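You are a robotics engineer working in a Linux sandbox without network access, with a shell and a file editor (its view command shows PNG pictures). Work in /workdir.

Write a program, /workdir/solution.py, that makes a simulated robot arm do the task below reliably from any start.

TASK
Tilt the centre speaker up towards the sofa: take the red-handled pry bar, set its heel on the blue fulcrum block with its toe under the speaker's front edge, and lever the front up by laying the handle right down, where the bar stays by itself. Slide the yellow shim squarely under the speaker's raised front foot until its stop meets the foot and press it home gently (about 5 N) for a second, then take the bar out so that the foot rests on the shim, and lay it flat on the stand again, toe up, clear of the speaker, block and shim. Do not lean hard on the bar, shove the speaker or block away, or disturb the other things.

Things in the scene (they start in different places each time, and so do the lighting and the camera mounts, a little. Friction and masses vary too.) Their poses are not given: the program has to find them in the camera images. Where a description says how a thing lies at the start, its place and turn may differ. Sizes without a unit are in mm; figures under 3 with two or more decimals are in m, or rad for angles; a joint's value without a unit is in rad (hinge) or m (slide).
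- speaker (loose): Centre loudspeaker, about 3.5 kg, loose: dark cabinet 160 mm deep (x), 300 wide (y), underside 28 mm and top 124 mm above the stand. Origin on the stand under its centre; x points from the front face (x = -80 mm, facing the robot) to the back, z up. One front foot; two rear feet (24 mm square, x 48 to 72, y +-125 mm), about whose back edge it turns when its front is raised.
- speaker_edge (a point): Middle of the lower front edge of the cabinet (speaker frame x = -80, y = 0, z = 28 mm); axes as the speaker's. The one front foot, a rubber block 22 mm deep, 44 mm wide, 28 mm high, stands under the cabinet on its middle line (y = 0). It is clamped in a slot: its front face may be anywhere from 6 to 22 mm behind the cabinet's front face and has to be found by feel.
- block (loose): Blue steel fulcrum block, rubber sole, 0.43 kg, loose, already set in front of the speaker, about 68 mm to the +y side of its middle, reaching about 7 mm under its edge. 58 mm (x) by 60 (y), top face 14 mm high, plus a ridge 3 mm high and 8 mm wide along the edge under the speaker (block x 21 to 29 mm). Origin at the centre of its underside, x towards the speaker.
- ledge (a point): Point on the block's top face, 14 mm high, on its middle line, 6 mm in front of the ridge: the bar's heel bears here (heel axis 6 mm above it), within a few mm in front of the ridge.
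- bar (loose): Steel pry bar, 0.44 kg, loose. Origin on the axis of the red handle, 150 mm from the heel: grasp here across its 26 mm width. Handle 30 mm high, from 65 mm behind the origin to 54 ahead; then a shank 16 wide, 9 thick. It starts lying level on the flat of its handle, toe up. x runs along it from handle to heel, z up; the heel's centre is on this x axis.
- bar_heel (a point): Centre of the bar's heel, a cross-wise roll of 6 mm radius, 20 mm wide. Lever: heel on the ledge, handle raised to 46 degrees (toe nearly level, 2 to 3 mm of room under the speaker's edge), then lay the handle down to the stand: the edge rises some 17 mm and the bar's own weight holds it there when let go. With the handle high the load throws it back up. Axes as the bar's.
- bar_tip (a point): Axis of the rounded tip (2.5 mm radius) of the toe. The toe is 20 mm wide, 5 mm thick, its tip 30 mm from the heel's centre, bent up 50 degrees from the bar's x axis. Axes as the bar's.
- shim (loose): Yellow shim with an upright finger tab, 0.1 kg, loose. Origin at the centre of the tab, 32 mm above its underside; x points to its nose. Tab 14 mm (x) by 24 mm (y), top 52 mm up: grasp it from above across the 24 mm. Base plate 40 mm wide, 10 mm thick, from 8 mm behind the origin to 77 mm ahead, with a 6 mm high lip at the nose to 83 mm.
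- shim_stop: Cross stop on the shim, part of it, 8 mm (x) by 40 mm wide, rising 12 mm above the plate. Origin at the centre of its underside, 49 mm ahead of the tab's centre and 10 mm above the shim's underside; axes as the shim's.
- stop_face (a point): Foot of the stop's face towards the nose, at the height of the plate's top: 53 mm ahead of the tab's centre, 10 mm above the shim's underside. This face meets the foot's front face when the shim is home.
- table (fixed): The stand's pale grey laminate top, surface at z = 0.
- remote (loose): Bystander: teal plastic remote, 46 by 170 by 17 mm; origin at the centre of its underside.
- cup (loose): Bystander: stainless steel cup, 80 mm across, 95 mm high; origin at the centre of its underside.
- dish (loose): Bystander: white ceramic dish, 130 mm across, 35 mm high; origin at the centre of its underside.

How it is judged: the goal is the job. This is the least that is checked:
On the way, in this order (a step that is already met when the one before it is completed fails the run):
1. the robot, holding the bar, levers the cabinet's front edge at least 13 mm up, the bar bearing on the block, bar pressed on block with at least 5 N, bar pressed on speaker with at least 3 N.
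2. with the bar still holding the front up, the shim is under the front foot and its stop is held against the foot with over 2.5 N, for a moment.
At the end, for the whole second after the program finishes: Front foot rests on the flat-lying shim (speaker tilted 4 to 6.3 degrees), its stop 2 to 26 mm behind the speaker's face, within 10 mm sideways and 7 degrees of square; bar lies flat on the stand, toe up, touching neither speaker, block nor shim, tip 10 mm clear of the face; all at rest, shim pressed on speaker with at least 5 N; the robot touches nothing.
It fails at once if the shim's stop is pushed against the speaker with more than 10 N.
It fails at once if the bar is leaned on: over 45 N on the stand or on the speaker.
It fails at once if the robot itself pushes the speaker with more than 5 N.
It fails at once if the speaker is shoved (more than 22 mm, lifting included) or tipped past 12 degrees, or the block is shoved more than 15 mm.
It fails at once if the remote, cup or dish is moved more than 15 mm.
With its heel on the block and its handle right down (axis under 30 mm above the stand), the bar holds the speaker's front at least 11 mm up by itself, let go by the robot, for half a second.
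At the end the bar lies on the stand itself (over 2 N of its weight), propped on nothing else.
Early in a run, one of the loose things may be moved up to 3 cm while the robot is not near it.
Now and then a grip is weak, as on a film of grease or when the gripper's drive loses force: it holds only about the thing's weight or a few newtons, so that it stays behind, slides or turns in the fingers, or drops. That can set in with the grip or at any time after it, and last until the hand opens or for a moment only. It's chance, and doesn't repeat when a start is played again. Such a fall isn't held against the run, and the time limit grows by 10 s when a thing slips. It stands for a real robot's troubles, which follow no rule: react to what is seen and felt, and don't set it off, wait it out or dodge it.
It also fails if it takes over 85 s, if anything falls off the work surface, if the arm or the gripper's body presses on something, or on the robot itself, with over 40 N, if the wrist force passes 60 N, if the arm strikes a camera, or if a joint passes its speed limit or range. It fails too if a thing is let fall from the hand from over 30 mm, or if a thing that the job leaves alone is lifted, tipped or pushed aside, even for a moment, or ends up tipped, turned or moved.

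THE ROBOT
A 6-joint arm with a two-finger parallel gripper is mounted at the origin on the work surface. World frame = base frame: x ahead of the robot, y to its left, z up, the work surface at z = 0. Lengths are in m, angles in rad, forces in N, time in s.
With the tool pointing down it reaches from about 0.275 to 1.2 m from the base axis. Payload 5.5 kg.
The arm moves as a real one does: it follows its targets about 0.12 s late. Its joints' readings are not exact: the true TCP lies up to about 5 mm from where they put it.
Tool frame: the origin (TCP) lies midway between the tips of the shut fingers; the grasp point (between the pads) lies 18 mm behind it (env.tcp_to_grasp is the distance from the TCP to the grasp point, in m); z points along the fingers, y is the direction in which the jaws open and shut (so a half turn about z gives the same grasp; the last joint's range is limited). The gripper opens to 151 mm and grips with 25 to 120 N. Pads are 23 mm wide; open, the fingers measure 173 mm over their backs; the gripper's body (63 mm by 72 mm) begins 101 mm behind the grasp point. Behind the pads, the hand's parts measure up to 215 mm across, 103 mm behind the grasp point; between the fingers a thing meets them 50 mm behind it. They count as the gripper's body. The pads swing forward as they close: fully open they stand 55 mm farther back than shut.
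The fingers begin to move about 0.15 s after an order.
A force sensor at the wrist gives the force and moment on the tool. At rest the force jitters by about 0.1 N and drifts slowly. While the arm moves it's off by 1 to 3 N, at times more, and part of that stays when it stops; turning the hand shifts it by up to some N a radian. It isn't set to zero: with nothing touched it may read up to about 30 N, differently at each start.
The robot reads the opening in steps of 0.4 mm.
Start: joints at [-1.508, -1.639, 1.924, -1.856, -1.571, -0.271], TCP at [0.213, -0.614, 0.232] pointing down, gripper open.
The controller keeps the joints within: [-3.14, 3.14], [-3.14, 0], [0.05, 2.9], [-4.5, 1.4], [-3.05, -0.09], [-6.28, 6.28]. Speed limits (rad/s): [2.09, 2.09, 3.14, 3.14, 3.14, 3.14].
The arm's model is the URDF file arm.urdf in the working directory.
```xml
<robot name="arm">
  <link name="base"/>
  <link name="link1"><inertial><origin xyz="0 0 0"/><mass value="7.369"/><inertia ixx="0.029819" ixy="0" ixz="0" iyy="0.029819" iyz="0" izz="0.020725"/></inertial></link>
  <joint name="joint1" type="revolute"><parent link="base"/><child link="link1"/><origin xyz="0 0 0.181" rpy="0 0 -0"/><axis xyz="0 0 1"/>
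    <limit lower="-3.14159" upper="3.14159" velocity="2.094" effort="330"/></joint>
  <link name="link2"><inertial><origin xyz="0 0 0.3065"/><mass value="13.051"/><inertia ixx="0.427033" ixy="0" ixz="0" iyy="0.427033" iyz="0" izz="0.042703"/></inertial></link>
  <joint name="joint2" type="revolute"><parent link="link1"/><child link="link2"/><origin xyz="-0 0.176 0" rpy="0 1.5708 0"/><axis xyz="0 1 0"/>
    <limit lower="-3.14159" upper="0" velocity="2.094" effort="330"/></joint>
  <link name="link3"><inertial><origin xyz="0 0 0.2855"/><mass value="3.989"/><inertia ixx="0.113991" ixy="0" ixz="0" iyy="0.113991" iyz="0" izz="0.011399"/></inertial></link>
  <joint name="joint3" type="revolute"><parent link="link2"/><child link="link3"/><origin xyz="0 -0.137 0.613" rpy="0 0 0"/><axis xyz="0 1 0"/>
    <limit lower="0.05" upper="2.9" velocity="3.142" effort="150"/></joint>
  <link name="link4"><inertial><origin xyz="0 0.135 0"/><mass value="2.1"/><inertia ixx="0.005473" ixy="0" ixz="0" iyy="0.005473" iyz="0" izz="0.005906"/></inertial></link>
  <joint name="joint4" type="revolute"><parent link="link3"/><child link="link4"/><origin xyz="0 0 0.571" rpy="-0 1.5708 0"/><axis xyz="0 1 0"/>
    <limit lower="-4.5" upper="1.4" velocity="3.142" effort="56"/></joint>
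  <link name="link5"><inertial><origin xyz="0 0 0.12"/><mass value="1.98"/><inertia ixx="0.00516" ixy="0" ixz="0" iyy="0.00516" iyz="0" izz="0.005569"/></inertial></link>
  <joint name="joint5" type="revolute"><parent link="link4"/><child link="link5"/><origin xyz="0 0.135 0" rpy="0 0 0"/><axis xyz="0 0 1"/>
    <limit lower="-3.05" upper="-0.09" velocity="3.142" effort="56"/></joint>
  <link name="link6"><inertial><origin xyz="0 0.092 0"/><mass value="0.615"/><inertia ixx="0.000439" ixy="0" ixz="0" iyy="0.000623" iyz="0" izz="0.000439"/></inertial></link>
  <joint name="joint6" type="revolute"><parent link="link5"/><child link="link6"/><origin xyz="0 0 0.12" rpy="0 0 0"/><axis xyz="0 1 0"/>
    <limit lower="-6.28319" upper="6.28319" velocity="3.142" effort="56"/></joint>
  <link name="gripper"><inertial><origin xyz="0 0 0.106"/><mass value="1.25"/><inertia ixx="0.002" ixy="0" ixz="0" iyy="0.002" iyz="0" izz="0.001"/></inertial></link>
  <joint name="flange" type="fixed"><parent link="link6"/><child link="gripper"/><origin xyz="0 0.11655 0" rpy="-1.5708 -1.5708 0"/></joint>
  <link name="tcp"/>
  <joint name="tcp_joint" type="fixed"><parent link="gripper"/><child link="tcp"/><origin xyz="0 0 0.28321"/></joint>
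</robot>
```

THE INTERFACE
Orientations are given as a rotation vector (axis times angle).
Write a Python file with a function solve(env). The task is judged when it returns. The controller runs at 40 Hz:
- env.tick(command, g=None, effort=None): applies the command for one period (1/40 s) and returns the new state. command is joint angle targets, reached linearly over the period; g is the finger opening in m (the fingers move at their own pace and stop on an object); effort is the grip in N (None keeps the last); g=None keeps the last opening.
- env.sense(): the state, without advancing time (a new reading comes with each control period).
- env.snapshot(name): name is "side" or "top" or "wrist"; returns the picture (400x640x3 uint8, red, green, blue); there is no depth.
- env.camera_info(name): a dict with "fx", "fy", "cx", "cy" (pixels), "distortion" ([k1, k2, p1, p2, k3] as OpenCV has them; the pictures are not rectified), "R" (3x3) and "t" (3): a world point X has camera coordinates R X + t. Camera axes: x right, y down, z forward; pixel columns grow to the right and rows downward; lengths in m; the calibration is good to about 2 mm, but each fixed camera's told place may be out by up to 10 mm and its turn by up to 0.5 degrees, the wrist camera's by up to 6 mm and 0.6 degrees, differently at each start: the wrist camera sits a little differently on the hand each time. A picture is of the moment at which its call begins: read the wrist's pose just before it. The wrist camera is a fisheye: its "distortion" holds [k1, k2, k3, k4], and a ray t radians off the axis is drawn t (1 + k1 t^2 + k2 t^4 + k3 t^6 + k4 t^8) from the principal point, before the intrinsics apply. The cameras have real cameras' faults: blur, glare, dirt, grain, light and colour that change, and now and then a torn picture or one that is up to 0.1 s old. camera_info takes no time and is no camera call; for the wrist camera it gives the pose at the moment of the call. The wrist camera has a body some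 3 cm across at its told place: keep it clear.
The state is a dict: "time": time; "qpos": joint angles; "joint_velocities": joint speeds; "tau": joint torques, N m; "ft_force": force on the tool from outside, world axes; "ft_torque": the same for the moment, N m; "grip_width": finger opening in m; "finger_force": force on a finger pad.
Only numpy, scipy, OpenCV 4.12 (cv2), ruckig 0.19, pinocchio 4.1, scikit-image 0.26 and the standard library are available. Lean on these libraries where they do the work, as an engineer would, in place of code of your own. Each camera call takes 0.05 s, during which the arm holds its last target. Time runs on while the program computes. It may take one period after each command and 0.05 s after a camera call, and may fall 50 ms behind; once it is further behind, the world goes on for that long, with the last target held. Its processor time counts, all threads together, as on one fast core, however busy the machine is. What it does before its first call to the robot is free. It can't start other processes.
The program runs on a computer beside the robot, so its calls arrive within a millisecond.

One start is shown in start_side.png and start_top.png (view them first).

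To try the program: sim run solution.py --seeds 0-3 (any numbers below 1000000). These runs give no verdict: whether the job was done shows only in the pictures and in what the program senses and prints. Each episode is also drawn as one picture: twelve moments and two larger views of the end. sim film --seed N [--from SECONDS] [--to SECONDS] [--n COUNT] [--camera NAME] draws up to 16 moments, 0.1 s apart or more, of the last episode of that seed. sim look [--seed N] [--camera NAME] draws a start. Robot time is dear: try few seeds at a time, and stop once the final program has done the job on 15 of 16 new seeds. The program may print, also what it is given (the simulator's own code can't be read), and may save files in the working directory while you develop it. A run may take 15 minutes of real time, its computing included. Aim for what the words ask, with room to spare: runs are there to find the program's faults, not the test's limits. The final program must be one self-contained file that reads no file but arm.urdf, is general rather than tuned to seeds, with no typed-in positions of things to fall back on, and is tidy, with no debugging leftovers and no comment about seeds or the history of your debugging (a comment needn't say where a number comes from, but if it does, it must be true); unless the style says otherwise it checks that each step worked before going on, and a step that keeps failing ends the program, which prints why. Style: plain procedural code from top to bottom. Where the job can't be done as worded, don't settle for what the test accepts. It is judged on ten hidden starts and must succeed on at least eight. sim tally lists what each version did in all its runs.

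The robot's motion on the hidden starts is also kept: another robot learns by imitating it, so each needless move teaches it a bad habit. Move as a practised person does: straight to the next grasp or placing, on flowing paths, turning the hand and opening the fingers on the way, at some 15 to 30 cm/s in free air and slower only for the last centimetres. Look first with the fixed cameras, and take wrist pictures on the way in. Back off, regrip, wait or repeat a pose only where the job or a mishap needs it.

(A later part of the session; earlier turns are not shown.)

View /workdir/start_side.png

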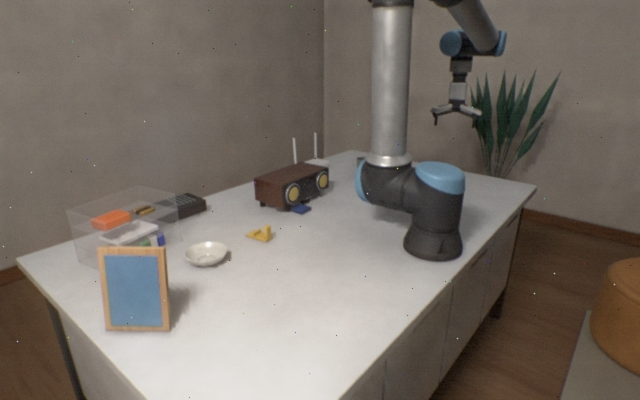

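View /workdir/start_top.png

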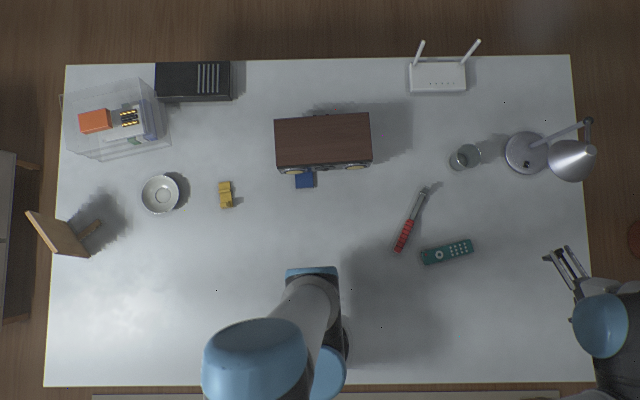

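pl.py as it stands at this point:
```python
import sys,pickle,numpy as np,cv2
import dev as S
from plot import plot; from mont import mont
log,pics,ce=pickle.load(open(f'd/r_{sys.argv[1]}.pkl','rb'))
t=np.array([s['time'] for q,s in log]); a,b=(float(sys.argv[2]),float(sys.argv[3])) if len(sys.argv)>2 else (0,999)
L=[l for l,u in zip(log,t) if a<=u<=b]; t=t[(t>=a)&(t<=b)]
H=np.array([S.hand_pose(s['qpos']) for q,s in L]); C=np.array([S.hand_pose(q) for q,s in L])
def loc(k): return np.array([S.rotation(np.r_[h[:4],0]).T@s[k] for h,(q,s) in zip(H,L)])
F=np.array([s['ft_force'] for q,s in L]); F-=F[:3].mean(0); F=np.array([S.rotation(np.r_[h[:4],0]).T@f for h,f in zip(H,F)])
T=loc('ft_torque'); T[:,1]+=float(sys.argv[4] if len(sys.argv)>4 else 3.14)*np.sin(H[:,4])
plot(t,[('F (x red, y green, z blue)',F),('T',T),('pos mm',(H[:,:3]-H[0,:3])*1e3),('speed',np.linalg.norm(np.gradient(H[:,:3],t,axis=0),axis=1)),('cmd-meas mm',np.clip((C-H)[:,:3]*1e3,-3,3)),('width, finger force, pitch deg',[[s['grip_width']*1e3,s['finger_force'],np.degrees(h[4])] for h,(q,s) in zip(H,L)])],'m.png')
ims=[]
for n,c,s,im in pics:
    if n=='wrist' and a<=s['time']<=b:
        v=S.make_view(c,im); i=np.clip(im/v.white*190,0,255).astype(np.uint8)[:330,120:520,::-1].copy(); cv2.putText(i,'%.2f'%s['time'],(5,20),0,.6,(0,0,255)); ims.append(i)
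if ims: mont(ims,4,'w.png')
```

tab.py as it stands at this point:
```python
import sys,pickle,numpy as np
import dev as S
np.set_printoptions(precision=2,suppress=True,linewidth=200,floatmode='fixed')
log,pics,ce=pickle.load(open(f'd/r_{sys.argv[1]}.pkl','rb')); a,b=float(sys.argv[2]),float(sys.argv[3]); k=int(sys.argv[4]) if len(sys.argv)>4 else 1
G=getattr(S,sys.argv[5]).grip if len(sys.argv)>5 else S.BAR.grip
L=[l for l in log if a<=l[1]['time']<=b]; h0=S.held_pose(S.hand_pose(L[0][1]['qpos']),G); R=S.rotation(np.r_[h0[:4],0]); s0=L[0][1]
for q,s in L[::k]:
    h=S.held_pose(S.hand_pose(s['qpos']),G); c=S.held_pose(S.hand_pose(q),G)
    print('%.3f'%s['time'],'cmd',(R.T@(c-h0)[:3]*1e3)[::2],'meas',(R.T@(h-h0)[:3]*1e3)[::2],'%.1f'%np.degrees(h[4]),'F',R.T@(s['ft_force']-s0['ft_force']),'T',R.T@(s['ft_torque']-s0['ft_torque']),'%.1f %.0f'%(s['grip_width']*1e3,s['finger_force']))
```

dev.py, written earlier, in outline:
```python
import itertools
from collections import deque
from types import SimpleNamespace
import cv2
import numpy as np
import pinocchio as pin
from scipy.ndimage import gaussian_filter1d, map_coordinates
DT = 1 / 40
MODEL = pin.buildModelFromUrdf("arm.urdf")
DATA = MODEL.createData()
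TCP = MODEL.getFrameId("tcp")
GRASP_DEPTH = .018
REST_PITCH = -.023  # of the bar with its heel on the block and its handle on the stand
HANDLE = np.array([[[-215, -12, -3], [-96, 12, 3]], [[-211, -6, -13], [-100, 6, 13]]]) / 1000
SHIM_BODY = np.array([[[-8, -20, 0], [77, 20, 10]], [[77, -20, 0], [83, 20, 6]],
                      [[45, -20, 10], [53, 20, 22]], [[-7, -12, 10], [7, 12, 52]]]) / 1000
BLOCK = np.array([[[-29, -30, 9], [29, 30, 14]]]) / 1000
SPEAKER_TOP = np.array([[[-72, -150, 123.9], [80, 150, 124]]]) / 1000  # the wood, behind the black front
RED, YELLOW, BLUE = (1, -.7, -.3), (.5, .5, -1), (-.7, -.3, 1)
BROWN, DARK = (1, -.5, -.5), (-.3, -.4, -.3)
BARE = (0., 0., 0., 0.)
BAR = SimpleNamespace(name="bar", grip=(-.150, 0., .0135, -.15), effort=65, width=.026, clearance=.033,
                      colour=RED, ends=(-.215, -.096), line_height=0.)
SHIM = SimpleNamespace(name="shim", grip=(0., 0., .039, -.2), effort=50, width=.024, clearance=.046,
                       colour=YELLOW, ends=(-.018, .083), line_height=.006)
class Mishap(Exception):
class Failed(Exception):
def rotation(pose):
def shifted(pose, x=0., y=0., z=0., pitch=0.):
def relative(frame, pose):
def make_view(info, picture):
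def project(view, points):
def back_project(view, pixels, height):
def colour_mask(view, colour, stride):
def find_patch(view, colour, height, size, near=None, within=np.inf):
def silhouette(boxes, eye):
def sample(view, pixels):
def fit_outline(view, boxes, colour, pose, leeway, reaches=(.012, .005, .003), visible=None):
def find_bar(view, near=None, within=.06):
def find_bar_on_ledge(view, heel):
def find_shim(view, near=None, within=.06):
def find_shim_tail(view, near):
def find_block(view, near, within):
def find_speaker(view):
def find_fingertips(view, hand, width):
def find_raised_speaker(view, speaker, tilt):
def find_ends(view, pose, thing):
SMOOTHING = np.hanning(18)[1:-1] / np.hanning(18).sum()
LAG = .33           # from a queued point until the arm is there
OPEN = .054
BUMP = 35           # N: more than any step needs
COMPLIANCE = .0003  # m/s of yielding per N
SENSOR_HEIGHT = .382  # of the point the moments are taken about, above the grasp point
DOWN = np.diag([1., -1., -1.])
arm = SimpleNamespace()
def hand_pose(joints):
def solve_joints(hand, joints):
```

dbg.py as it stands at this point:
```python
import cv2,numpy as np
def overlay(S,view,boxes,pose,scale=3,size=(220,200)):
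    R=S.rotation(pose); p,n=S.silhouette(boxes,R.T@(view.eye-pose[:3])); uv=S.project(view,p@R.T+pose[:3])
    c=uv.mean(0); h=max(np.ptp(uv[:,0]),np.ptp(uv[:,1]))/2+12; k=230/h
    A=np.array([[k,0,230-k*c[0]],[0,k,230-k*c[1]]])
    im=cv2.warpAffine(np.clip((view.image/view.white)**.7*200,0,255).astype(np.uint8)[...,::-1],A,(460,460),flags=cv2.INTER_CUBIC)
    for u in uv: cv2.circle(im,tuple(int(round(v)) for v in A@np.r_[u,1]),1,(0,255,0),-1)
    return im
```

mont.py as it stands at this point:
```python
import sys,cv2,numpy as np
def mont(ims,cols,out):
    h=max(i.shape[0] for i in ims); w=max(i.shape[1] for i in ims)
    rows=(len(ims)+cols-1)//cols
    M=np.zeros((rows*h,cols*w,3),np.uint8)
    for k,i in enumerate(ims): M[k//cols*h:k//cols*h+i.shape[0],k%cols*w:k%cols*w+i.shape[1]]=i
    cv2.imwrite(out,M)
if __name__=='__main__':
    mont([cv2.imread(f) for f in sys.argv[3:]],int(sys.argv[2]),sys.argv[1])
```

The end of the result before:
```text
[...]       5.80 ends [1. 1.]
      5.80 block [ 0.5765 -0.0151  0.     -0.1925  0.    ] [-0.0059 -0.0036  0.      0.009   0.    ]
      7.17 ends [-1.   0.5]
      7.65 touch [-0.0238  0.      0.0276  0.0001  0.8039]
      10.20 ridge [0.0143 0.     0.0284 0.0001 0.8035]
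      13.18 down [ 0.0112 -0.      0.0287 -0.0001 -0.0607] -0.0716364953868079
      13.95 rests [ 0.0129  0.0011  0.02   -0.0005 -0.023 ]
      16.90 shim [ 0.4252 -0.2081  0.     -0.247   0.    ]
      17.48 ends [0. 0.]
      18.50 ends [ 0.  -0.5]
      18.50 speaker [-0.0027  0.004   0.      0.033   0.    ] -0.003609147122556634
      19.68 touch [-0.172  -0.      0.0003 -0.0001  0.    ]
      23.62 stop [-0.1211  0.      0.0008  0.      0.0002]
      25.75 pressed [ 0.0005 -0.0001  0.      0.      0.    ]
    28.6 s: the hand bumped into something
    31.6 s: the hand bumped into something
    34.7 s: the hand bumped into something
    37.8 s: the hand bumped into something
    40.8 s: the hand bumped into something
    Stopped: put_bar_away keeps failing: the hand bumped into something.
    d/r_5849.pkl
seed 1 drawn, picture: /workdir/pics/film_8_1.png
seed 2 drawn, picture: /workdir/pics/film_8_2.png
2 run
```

```bash
cd /workdir; python3 pl.py 5849 3.5 29.5 3.29; cp m.png m2.png; cp w.png w2.png;  python3 pl.py 3896 2 38 3.29; python3 tab.py 5849 28.3 28.7; python3 tab.py 5849 4.3 5.2 2;  python3 tab.py 3896 3.1 4.1 2
```

View /workdir/m.png

View /workdir/m2.png

View /workdir/w.png

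```text
28.300 cmd [ 0.22 -1.12] meas [0.00 0.00] -1.3 F [0.00 0.00 0.00] T [0.00 0.00 0.00] 53.8 0
28.325 cmd [ 0.22 -1.12] meas [ 0.01 -0.45] -1.3 F [ 0.03 -0.24  0.41] T [ 0.00 -0.01 -0.01] 53.8 0
28.350 cmd [ 0.22 -1.12] meas [ 0.05 -0.71] -1.3 F [0.25 0.15 0.43] T [-0.01 -0.02 -0.00] 51.5 0
28.375 cmd [ 0.22 -1.12] meas [ 0.07 -0.90] -1.3 F [0.56 0.33 0.38] T [-0.01 -0.03  0.01] 47.6 0
28.400 cmd [ 0.22 -1.12] meas [ 0.09 -1.03] -1.3 F [0.44 0.51 0.22] T [-0.01 -0.03  0.00] 43.6 0
28.425 cmd [ 0.22 -1.12] meas [ 0.12 -1.06] -1.3 F [0.46 0.31 0.36] T [-0.01 -0.02  0.00] 39.7 0
28.450 cmd [ 0.22 -1.12] meas [ 0.16 -1.08] -1.3 F [0.31 0.44 0.29] T [-0.00 -0.02  0.01] 35.8 0
28.475 cmd [ 0.22 -1.12] meas [ 0.19 -1.08] -1.3 F [0.52 0.40 0.34] T [ 0.00 -0.03  0.00] 31.8 0
28.500 cmd [ 0.22 -1.12] meas [ 0.20 -1.06] -1.3 F [0.81 0.57 0.75] T [ 0.02 -0.12  0.01] 29.5 0
28.525 cmd [ 0.22 -1.12] meas [ 0.25 -1.05] -1.3 F [0.68 0.43 0.61] T [ 0.02 -0.09 -0.00] 27.5 0
28.550 cmd [ 0.22 -1.12] meas [ 0.24 -1.07] -1.3 F [-1.88  5.33  5.70] T [1.14 0.59 0.08] 25.9 5
28.575 cmd [ 0.22 -1.12] meas [ 0.32 -0.93] -1.3 F [-17.32   0.38  26.07] T [ 0.06  5.14 -0.38] 24.8 30
28.600 cmd [ 0.22 -1.12] meas [ 0.36 -0.78] -1.3 F [-26.45   1.45  39.24] T [ 0.45  7.70 -0.34] 23.6 54
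28.625 cmd [ 0.36 -0.78] meas [ 0.36 -0.69] -1.3 F [-24.58   1.45  36.62] T [ 0.42  7.03 -0.31] 23.2 62
28.650 cmd [ 0.36 -0.78] meas [ 0.39 -0.64] -1.3 F [-22.48   1.19  32.93] T [ 0.37  6.58 -0.33] 23.2 63
28.675 cmd [ 0.36 -0.78] meas [ 0.37 -0.61] -1.3 F [-20.52   1.17  29.51] T [ 0.38  6.09 -0.32] 23.2 63
28.700 cmd [ 0.36 -0.78] meas [ 0.38 -0.59] -1.3 F [-18.74   0.93  26.62] T [ 0.34  5.59 -0.32] 23.2 63
4.300 cmd [ 0.22 -1.67] meas [0.00 0.00] 0.0 F [0.00 0.00 0.00] T [0.00 0.00 0.00] 53.8 0
4.350 cmd [ 0.22 -1.68] meas [ 0.06 -0.98] 0.0 F [-0.38 -0.27  0.06] T [ 0.00 -0.02 -0.01] 53.8 0
4.400 cmd [ 0.22 -1.68] meas [ 0.09 -1.45] 0.0 F [-0.17 -0.21  0.39] T [ 0.00 -0.02  0.00] 47.6 0
4.450 cmd [ 0.22 -1.68] meas [ 0.13 -1.62] 0.0 F [-0.09  0.10  0.74] T [-0.00 -0.02 -0.01] 39.7 0
4.500 cmd [ 0.22 -1.68] meas [ 0.16 -1.69] 0.0 F [-0.27  0.14  0.94] T [ 0.01 -0.03 -0.01] 31.8 0
4.550 cmd [ 0.22 -1.68] meas [ 0.21 -1.67] 0.0 F [-0.09  0.01  0.91] T [ 0.00 -0.02 -0.00] 27.5 0
4.600 cmd [ 0.22 -1.68] meas [ 0.44 -1.39] -0.0 F [0.14 0.75 5.52] T [ 0.23 -0.10  0.06] 24.8 28
4.650 cmd [ 0.22 -1.68] meas [ 0.81 -0.92] -0.1 F [-1.24 -0.25  9.05] T [0.11 0.05 0.00] 22.8 66
4.700 cmd [ 0.22 -1.68] meas [ 0.88 -0.87] -0.1 F [-1.86 -0.39  9.79] T [ 0.02  0.12 -0.01] 22.8 66
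4.800 cmd [ 0.22 -1.61] meas [ 0.85 -0.91] -0.1 F [-0.92 -0.19  8.21] T [ 0.09 -0.17 -0.05] 22.8 66
4.850 cmd [ 0.22 -1.15] meas [ 0.68 -1.11] -0.0 F [-0.36  0.37  1.51] T [ 0.21 -0.29  0.04] 24.8 28
4.900 cmd [0.22 0.18] meas [ 0.40 -1.26] -0.0 F [ 0.67 -0.16 -0.47] T [ 0.17 -0.27  0.04] 24.8 24
4.950 cmd [0.22 2.75] meas [ 0.17 -0.98] 0.0 F [ 0.20 -0.16 -1.75] T [ 0.13 -0.12  0.02] 24.8 22
5.000 cmd [0.22 6.67] meas [0.02 0.20] 0.0 F [-0.20 -0.34 -3.19] T [ 0.16 -0.11  0.03] 24.8 22
5.050 cmd [ 0.22 11.67] meas [-0.05  2.49] 0.0 F [-1.48 -0.46 -2.70] T [ 0.10  0.26 -0.00] 22.8 52
5.100 cmd [ 0.24 17.23] meas [-0.33  5.67] 0.1 F [ 0.42 -0.96 -6.20] T [-0.03  0.45 -0.02] 22.0 71
5.150 cmd [ 0.43 22.65] meas [-0.44 10.01] 0.1 F [-0.84 -1.28 -5.10] T [ 0.04  0.48 -0.00] 22.0 71
5.200 cmd [ 0.98 27.31] meas [-0.26 15.16] 0.1 F [-0.21  0.26 -5.35] T [0.18 0.45 0.00] 22.0 71
3.100 cmd [ 0.10 -2.55] meas [0.00 0.00] 0.0 F [0.00 0.00 0.00] T [0.00 0.00 0.00] 53.8 0
3.150 cmd [ 0.10 -2.60] meas [ 0.05 -1.38] 0.0 F [0.49 0.30 0.75] T [0.01 0.00 0.01] 53.8 0
3.200 cmd [ 0.10 -2.60] meas [ 0.01 -2.17] 0.0 F [ 0.68 -0.00  0.24] T [-0.03 -0.01 -0.01] 51.5 0
3.250 cmd [ 0.10 -2.60] meas [ 0.06 -2.41] 0.0 F [0.60 0.21 0.43] T [-0.01 -0.01 -0.01] 43.6 0
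3.300 cmd [ 0.10 -2.60] meas [ 0.05 -2.54] 0.0 F [ 0.19 -0.01  0.79] T [-0.02 -0.03  0.01] 35.8 0
3.350 cmd [ 0.10 -2.60] meas [ 0.13 -2.47] -0.0 F [-0.01 -0.10  0.97] T [-0.01 -0.03  0.00] 29.5 0
3.400 cmd [ 0.10 -2.60] meas [ 0.14 -2.50] -0.0 F [-1.59  1.64 10.32] T [ 0.58  0.04 -0.04] 25.9 11
3.450 cmd [ 0.10 -2.60] meas [ 0.44 -1.98] -0.0 F [-0.37  0.66 12.31] T [ 0.41 -0.16  0.03] 23.6 52
3.500 cmd [ 0.10 -2.60] meas [ 0.56 -1.76] -0.0 F [-0.59  0.86 11.67] T [ 0.33 -0.20  0.02] 22.8 65
3.600 cmd [ 0.10 -2.59] meas [ 0.50 -1.86] -0.0 F [ 0.55 -0.18  8.27] T [-0.16 -0.48 -0.02] 22.8 66
3.650 cmd [ 0.10 -2.38] meas [ 0.51 -1.87] -0.0 F [0.35 0.18 8.42] T [-0.02 -0.45  0.02] 22.8 66
3.700 cmd [ 0.10 -1.55] meas [ 0.50 -1.82] -0.0 F [ 1.36 -1.03  4.38] T [-0.43 -0.62 -0.06] 22.8 65
3.750 cmd [0.10 0.37] meas [ 0.31 -1.83] -0.0 F [ 1.45 -0.31 -0.95] T [-0.21 -0.11 -0.05] 22.8 66
3.800 cmd [0.10 3.63] meas [ 0.05 -1.36] 0.0 F [ 0.95  0.08 -2.34] T [-0.07  0.04 -0.01] 22.8 66
3.850 cmd [0.10 8.13] meas [-0.05  0.28] 0.0 F [ 1.01  0.42 -3.05] T [-0.02  0.01 -0.01] 22.8 66
3.900 cmd [ 0.10 13.50] meas [-0.18  3.03] 0.0 F [-0.93  0.48 -5.62] T [ 0.04  0.59 -0.00] 22.4 66
3.950 cmd [ 0.11 19.06] meas [-0.28  6.89] 0.0 F [-1.43 -0.10 -6.86] T [-0.00  0.51 -0.01] 22.4 66
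4.000 cmd [ 0.16 24.09] meas [-0.21 11.81] 0.0 F [-0.23  0.04 -4.87] T [-0.09  0.42 -0.02] 22.4 66
```

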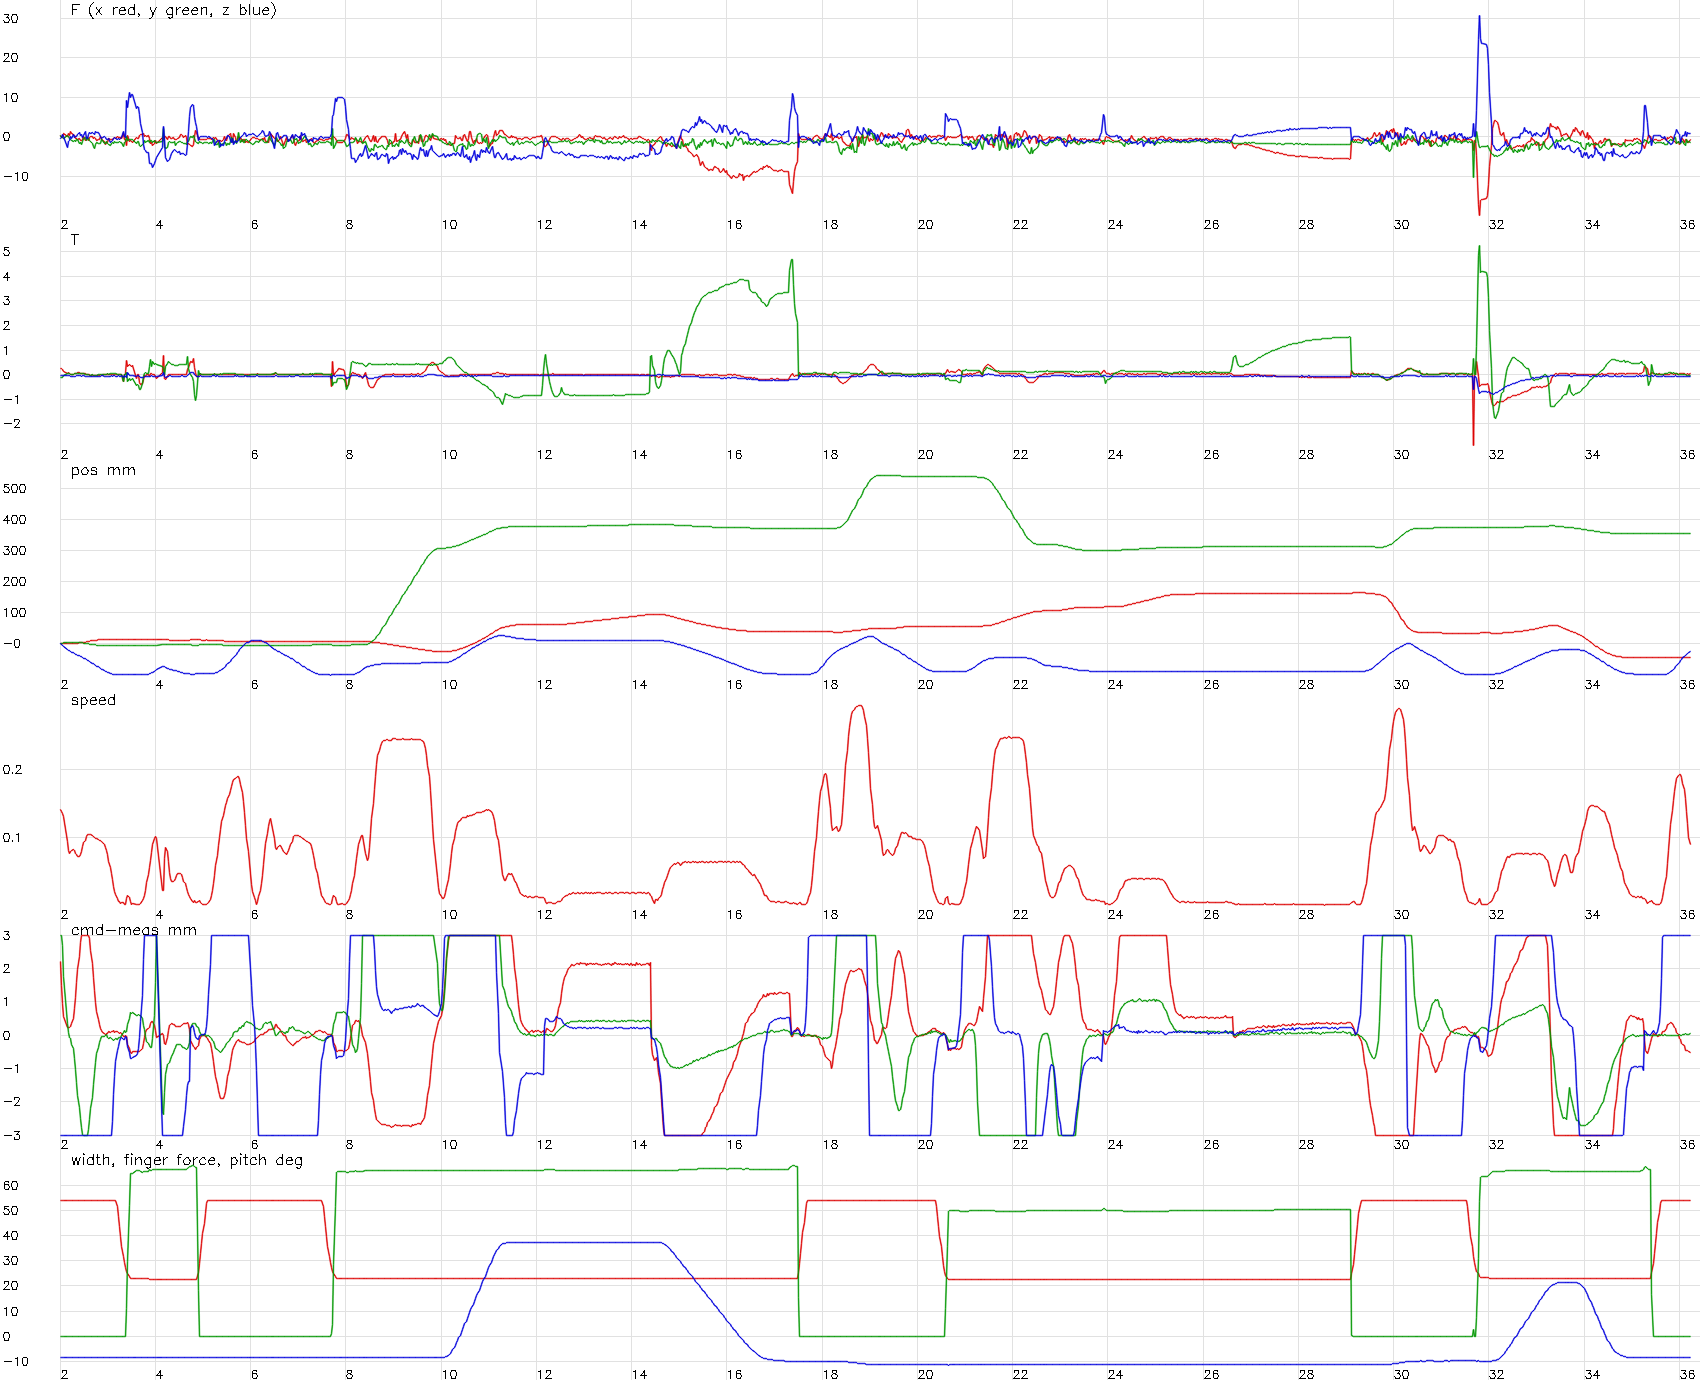

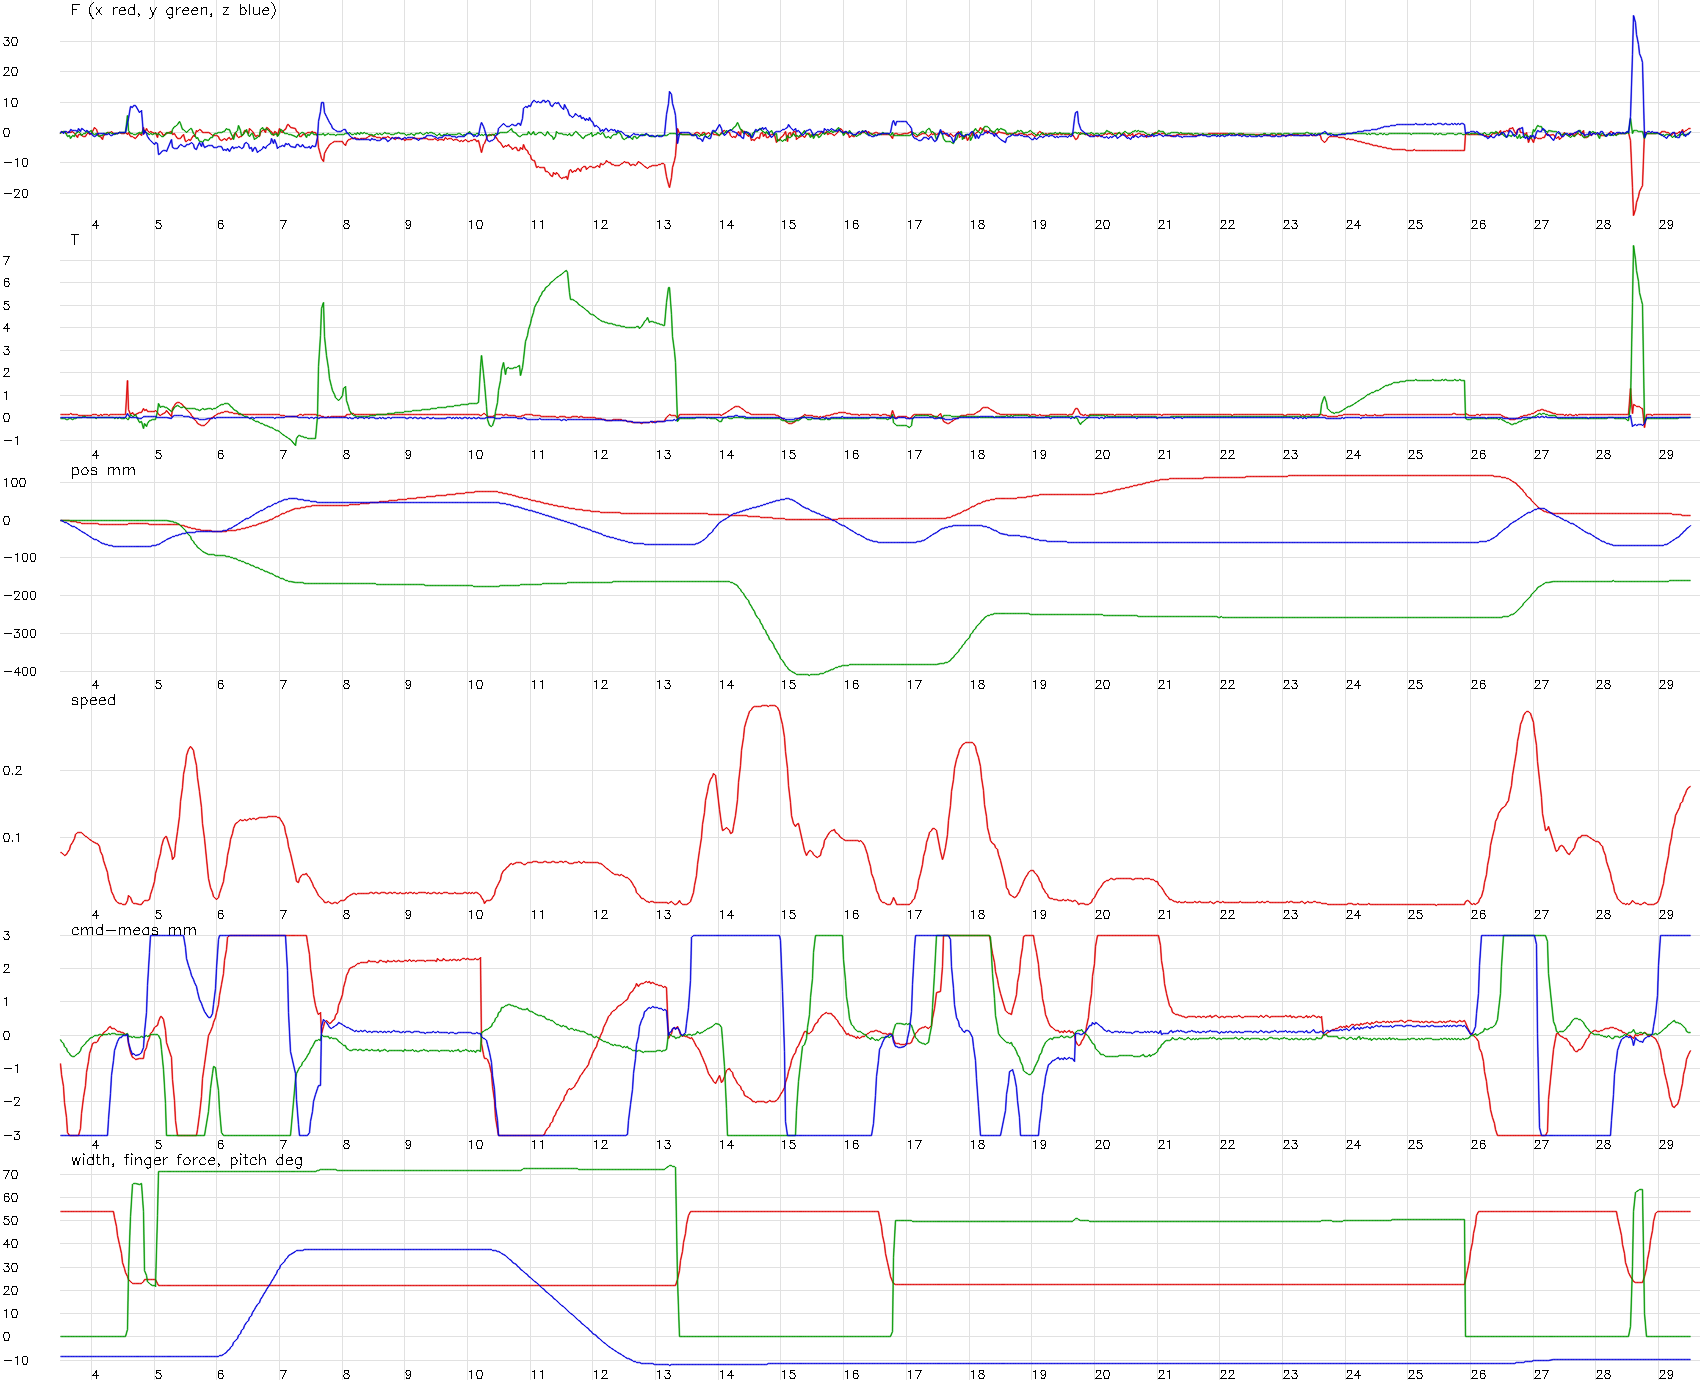

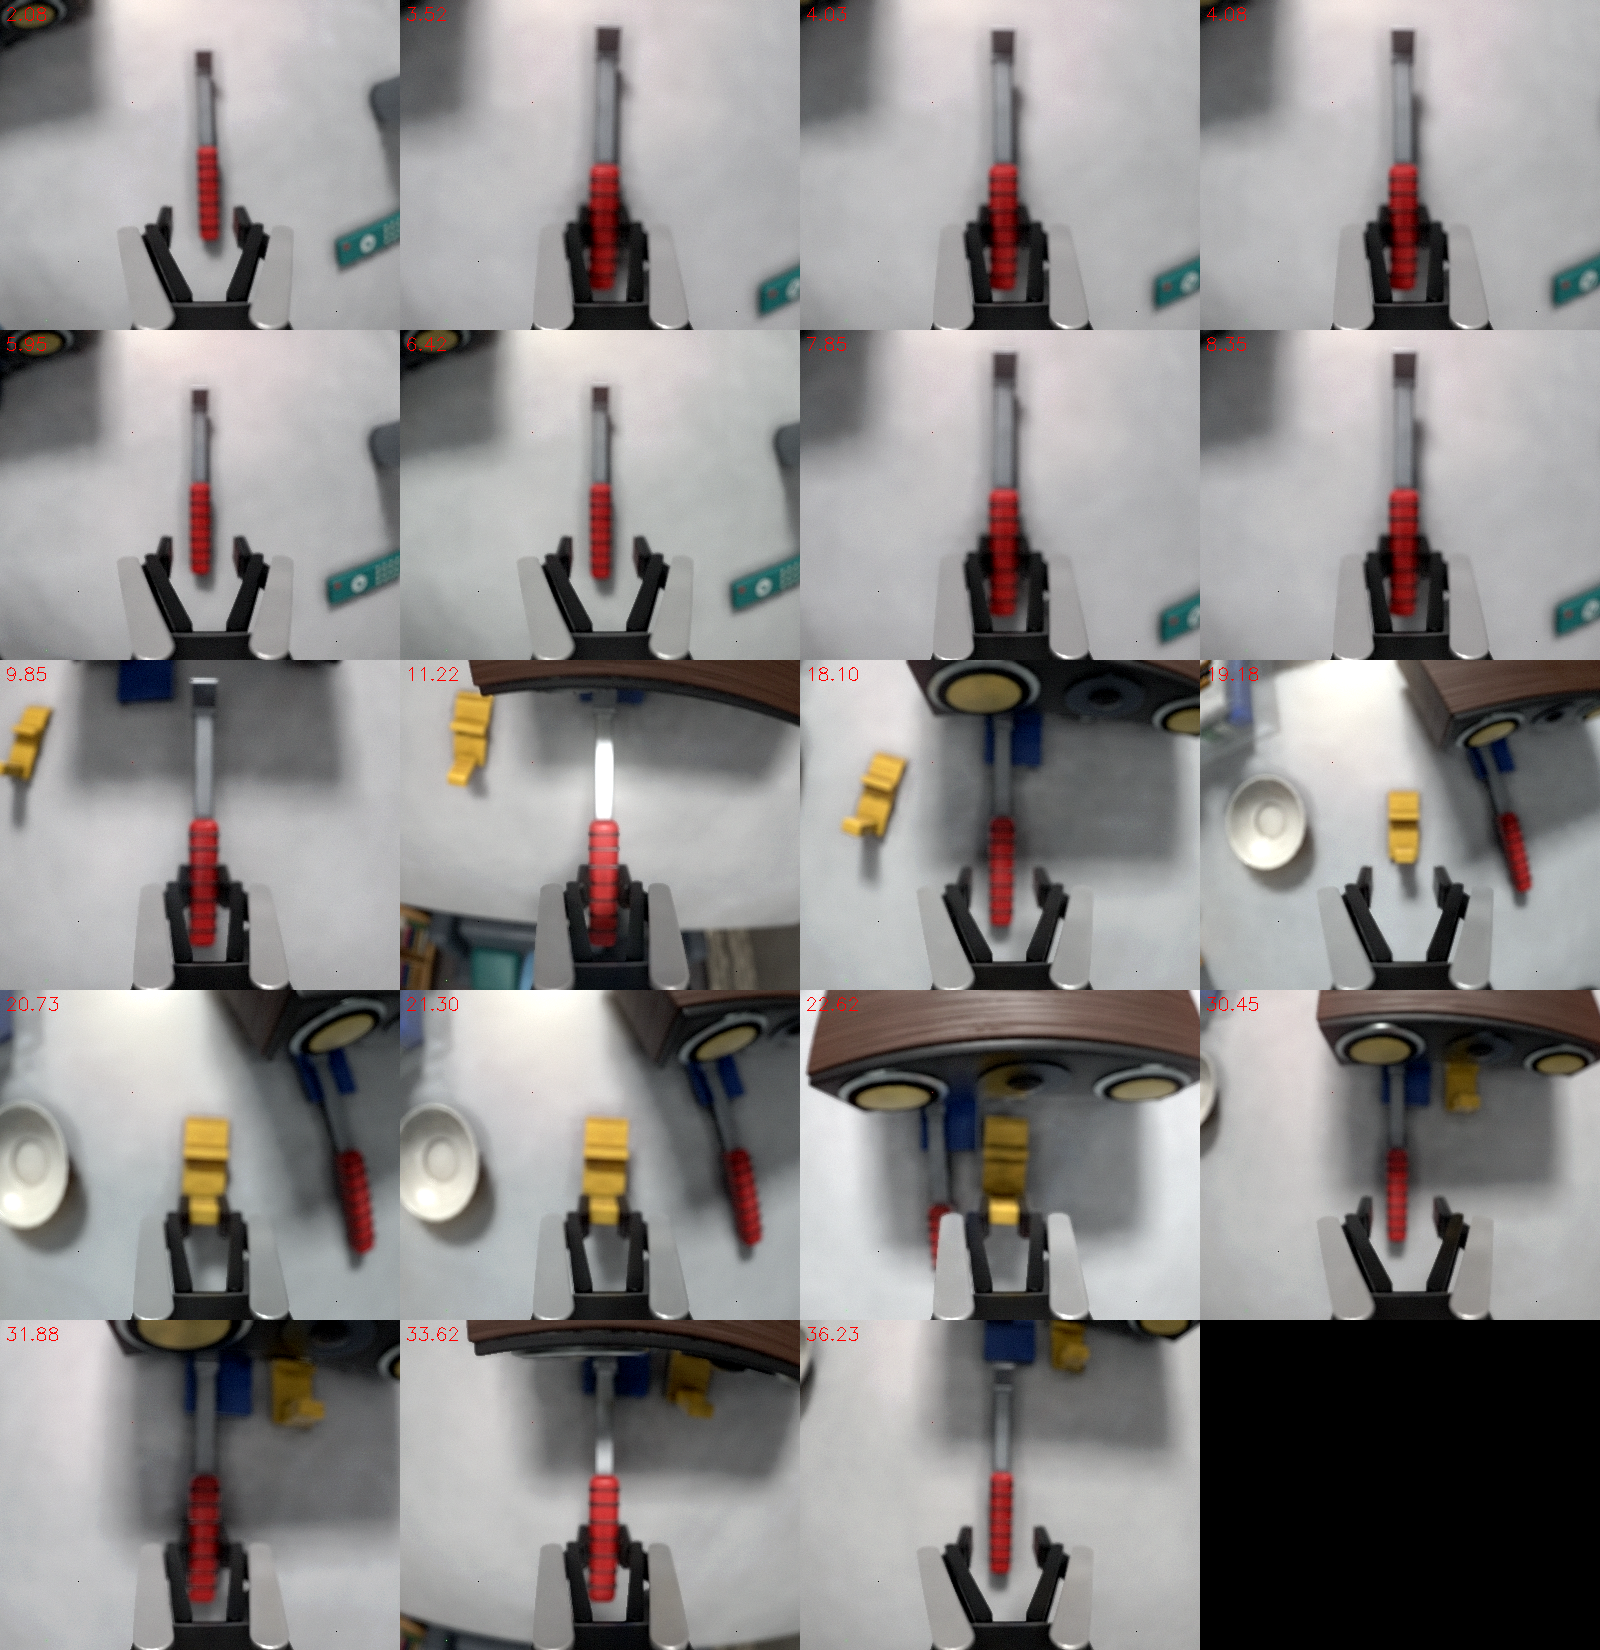

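```bash
cd /workdir; cat > t9.py <<'E'
import dev as S,pickle,numpy as np,sys,glob
from dbg import overlay; from mont import mont
np.set_printoptions(precision=4,suppress=True)
for f in sorted(glob.glob('d/p_*')):
    log,pics=pickle.load(open(f,'rb'))
    for tag,n,c,s,im in pics[1:]:
        print(tag,s['grip_width'],S.find_fingertips(S.make_view(c,im),S.hand_pose(s['qpos']),s['grip_width']))
ims=[]
for r in ['3896','5849']:
  log,pics,ce=pickle.load(open(f'd/r_{r}.pkl','rb')); sp0=S.find_speaker(S.make_view(pics[0][1],pics[0][3])); sp=sp0
  for n,c,s,im in pics[1:]:
    v=S.make_view(c,im); h=S.hand_pose(s['qpos']); v.eye-=S.rotation(h)@ce
    e=S.relative(sp0,np.r_[v.eye,0,0])
    if abs(e[1])>.14: continue
    tilt=0 if s['time']<12 else .11
    x=S.find_raised_speaker(v,sp,tilt)
    if x: 
        sh=S.find_shim_tail(v,S.shifted(x[0],-.123)) if s['time']>24 else None
        print(r,s['time'],S.relative(sp0,x[0])[[0,1,3]],'%.4f'%x[1],'shim',sh is not None and S.relative(x[0],sh)[[0,1,3]])
        ims.append(overlay(S,v,S.SPEAKER_TOP*[[[1,1,1],[-.5,1,1]]],S.shifted(S.shifted(x[0],.072,0,x[1],tilt),-.072)))
mont(ims[:12],4,'m.png')
E
python3 t9.py
```

View /workdir/pics/film_8_1.png

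```text
bar15 0.060129 [-0.0045 -0.0022  0.    ]
bar7 0.060129 [-0.0047 -0.0026 -0.    ]
blk0 0.025938 [-0.0047 -0.0022  0.    ]
blk46 0.025938 [-0.0045 -0.0022 -0.    ]
spk 0.025938 [-0.0046 -0.0022  0.    ]
shim15 0.05502 [-0.0045 -0.0022  0.    ]
shim8 0.05502 [-0.0047 -0.0021  0.    ]
bar15 0.060129 [-0.0032  0.0035 -0.    ]
bar7 0.060129 [-0.0034  0.0033 -0.    ]
blk0 0.025938 [-0.0033  0.0033  0.    ]
blk46 0.025938 [-0.0031  0.0033 -0.    ]
spk 0.025938 [-0.0051  0.0036  0.    ]
shim15 0.05502 [-0.0032  0.0033  0.    ]
shim8 0.05502 [-0.0034  0.0032 -0.    ]
3896 11.225 [ 0.01   -0.0081  0.0096] -0.0029 shim False
3896 22.625 [ 0.0049 -0.0086  0.0601] -0.0014 shim False
3896 30.45 [ 0.0014 -0.0053  0.0519] -0.0064 shim False
3896 33.625 [ 0.0044 -0.0084  0.0312] -0.0065 shim [-0.123  -0.0038 -0.014 ]
5849 7.175 [-0.0059 -0.0002  0.0042] -0.0010 shim False
5849 16.9 [-0.0084  0.0035  0.036 ] 0.0013 shim False
5849 17.475 [-0.0078  0.0025  0.0416] 0.0007 shim False
5849 18.5 [-0.0084  0.0006  0.033 ] -0.0034 shim False
5849 27.25 [-0.0113  0.0011  0.0306] -0.0025 shim [-0.1168  0.0006  0.0516]
5849 29.825 [-0.009   0.0004  0.0316] 0.0020 shim [-0.1174 -0.0003  0.0348]
5849 30.3 [-0.0085 -0.0002  0.031 ] -0.0057 shim [-0.1181  0.0022  0.0339]
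5849 32.875 [-0.009  -0.0001  0.0297] 0.0094 shim [-0.1172 -0.0019  0.0324]
5849 33.35 [-0.0096  0.0001  0.032 ] 0.0011 shim [-0.1172  0.0001  0.0356]
5849 35.925 [-0.009   0.0001  0.0327] 0.0056 shim [-0.1174 -0.0007  0.0249]
5849 36.4 [-0.0087  0.0003  0.0322] -0.0031 shim [-0.1173  0.0007  0.0523]
5849 38.975 [-0.0089  0.0003  0.035 ] 0.0020 shim [-0.1173  0.      0.0356]
5849 39.45 [-0.0092  0.0002  0.0324] 0.0007 shim [-0.1174  0.0002  0.0356]
```

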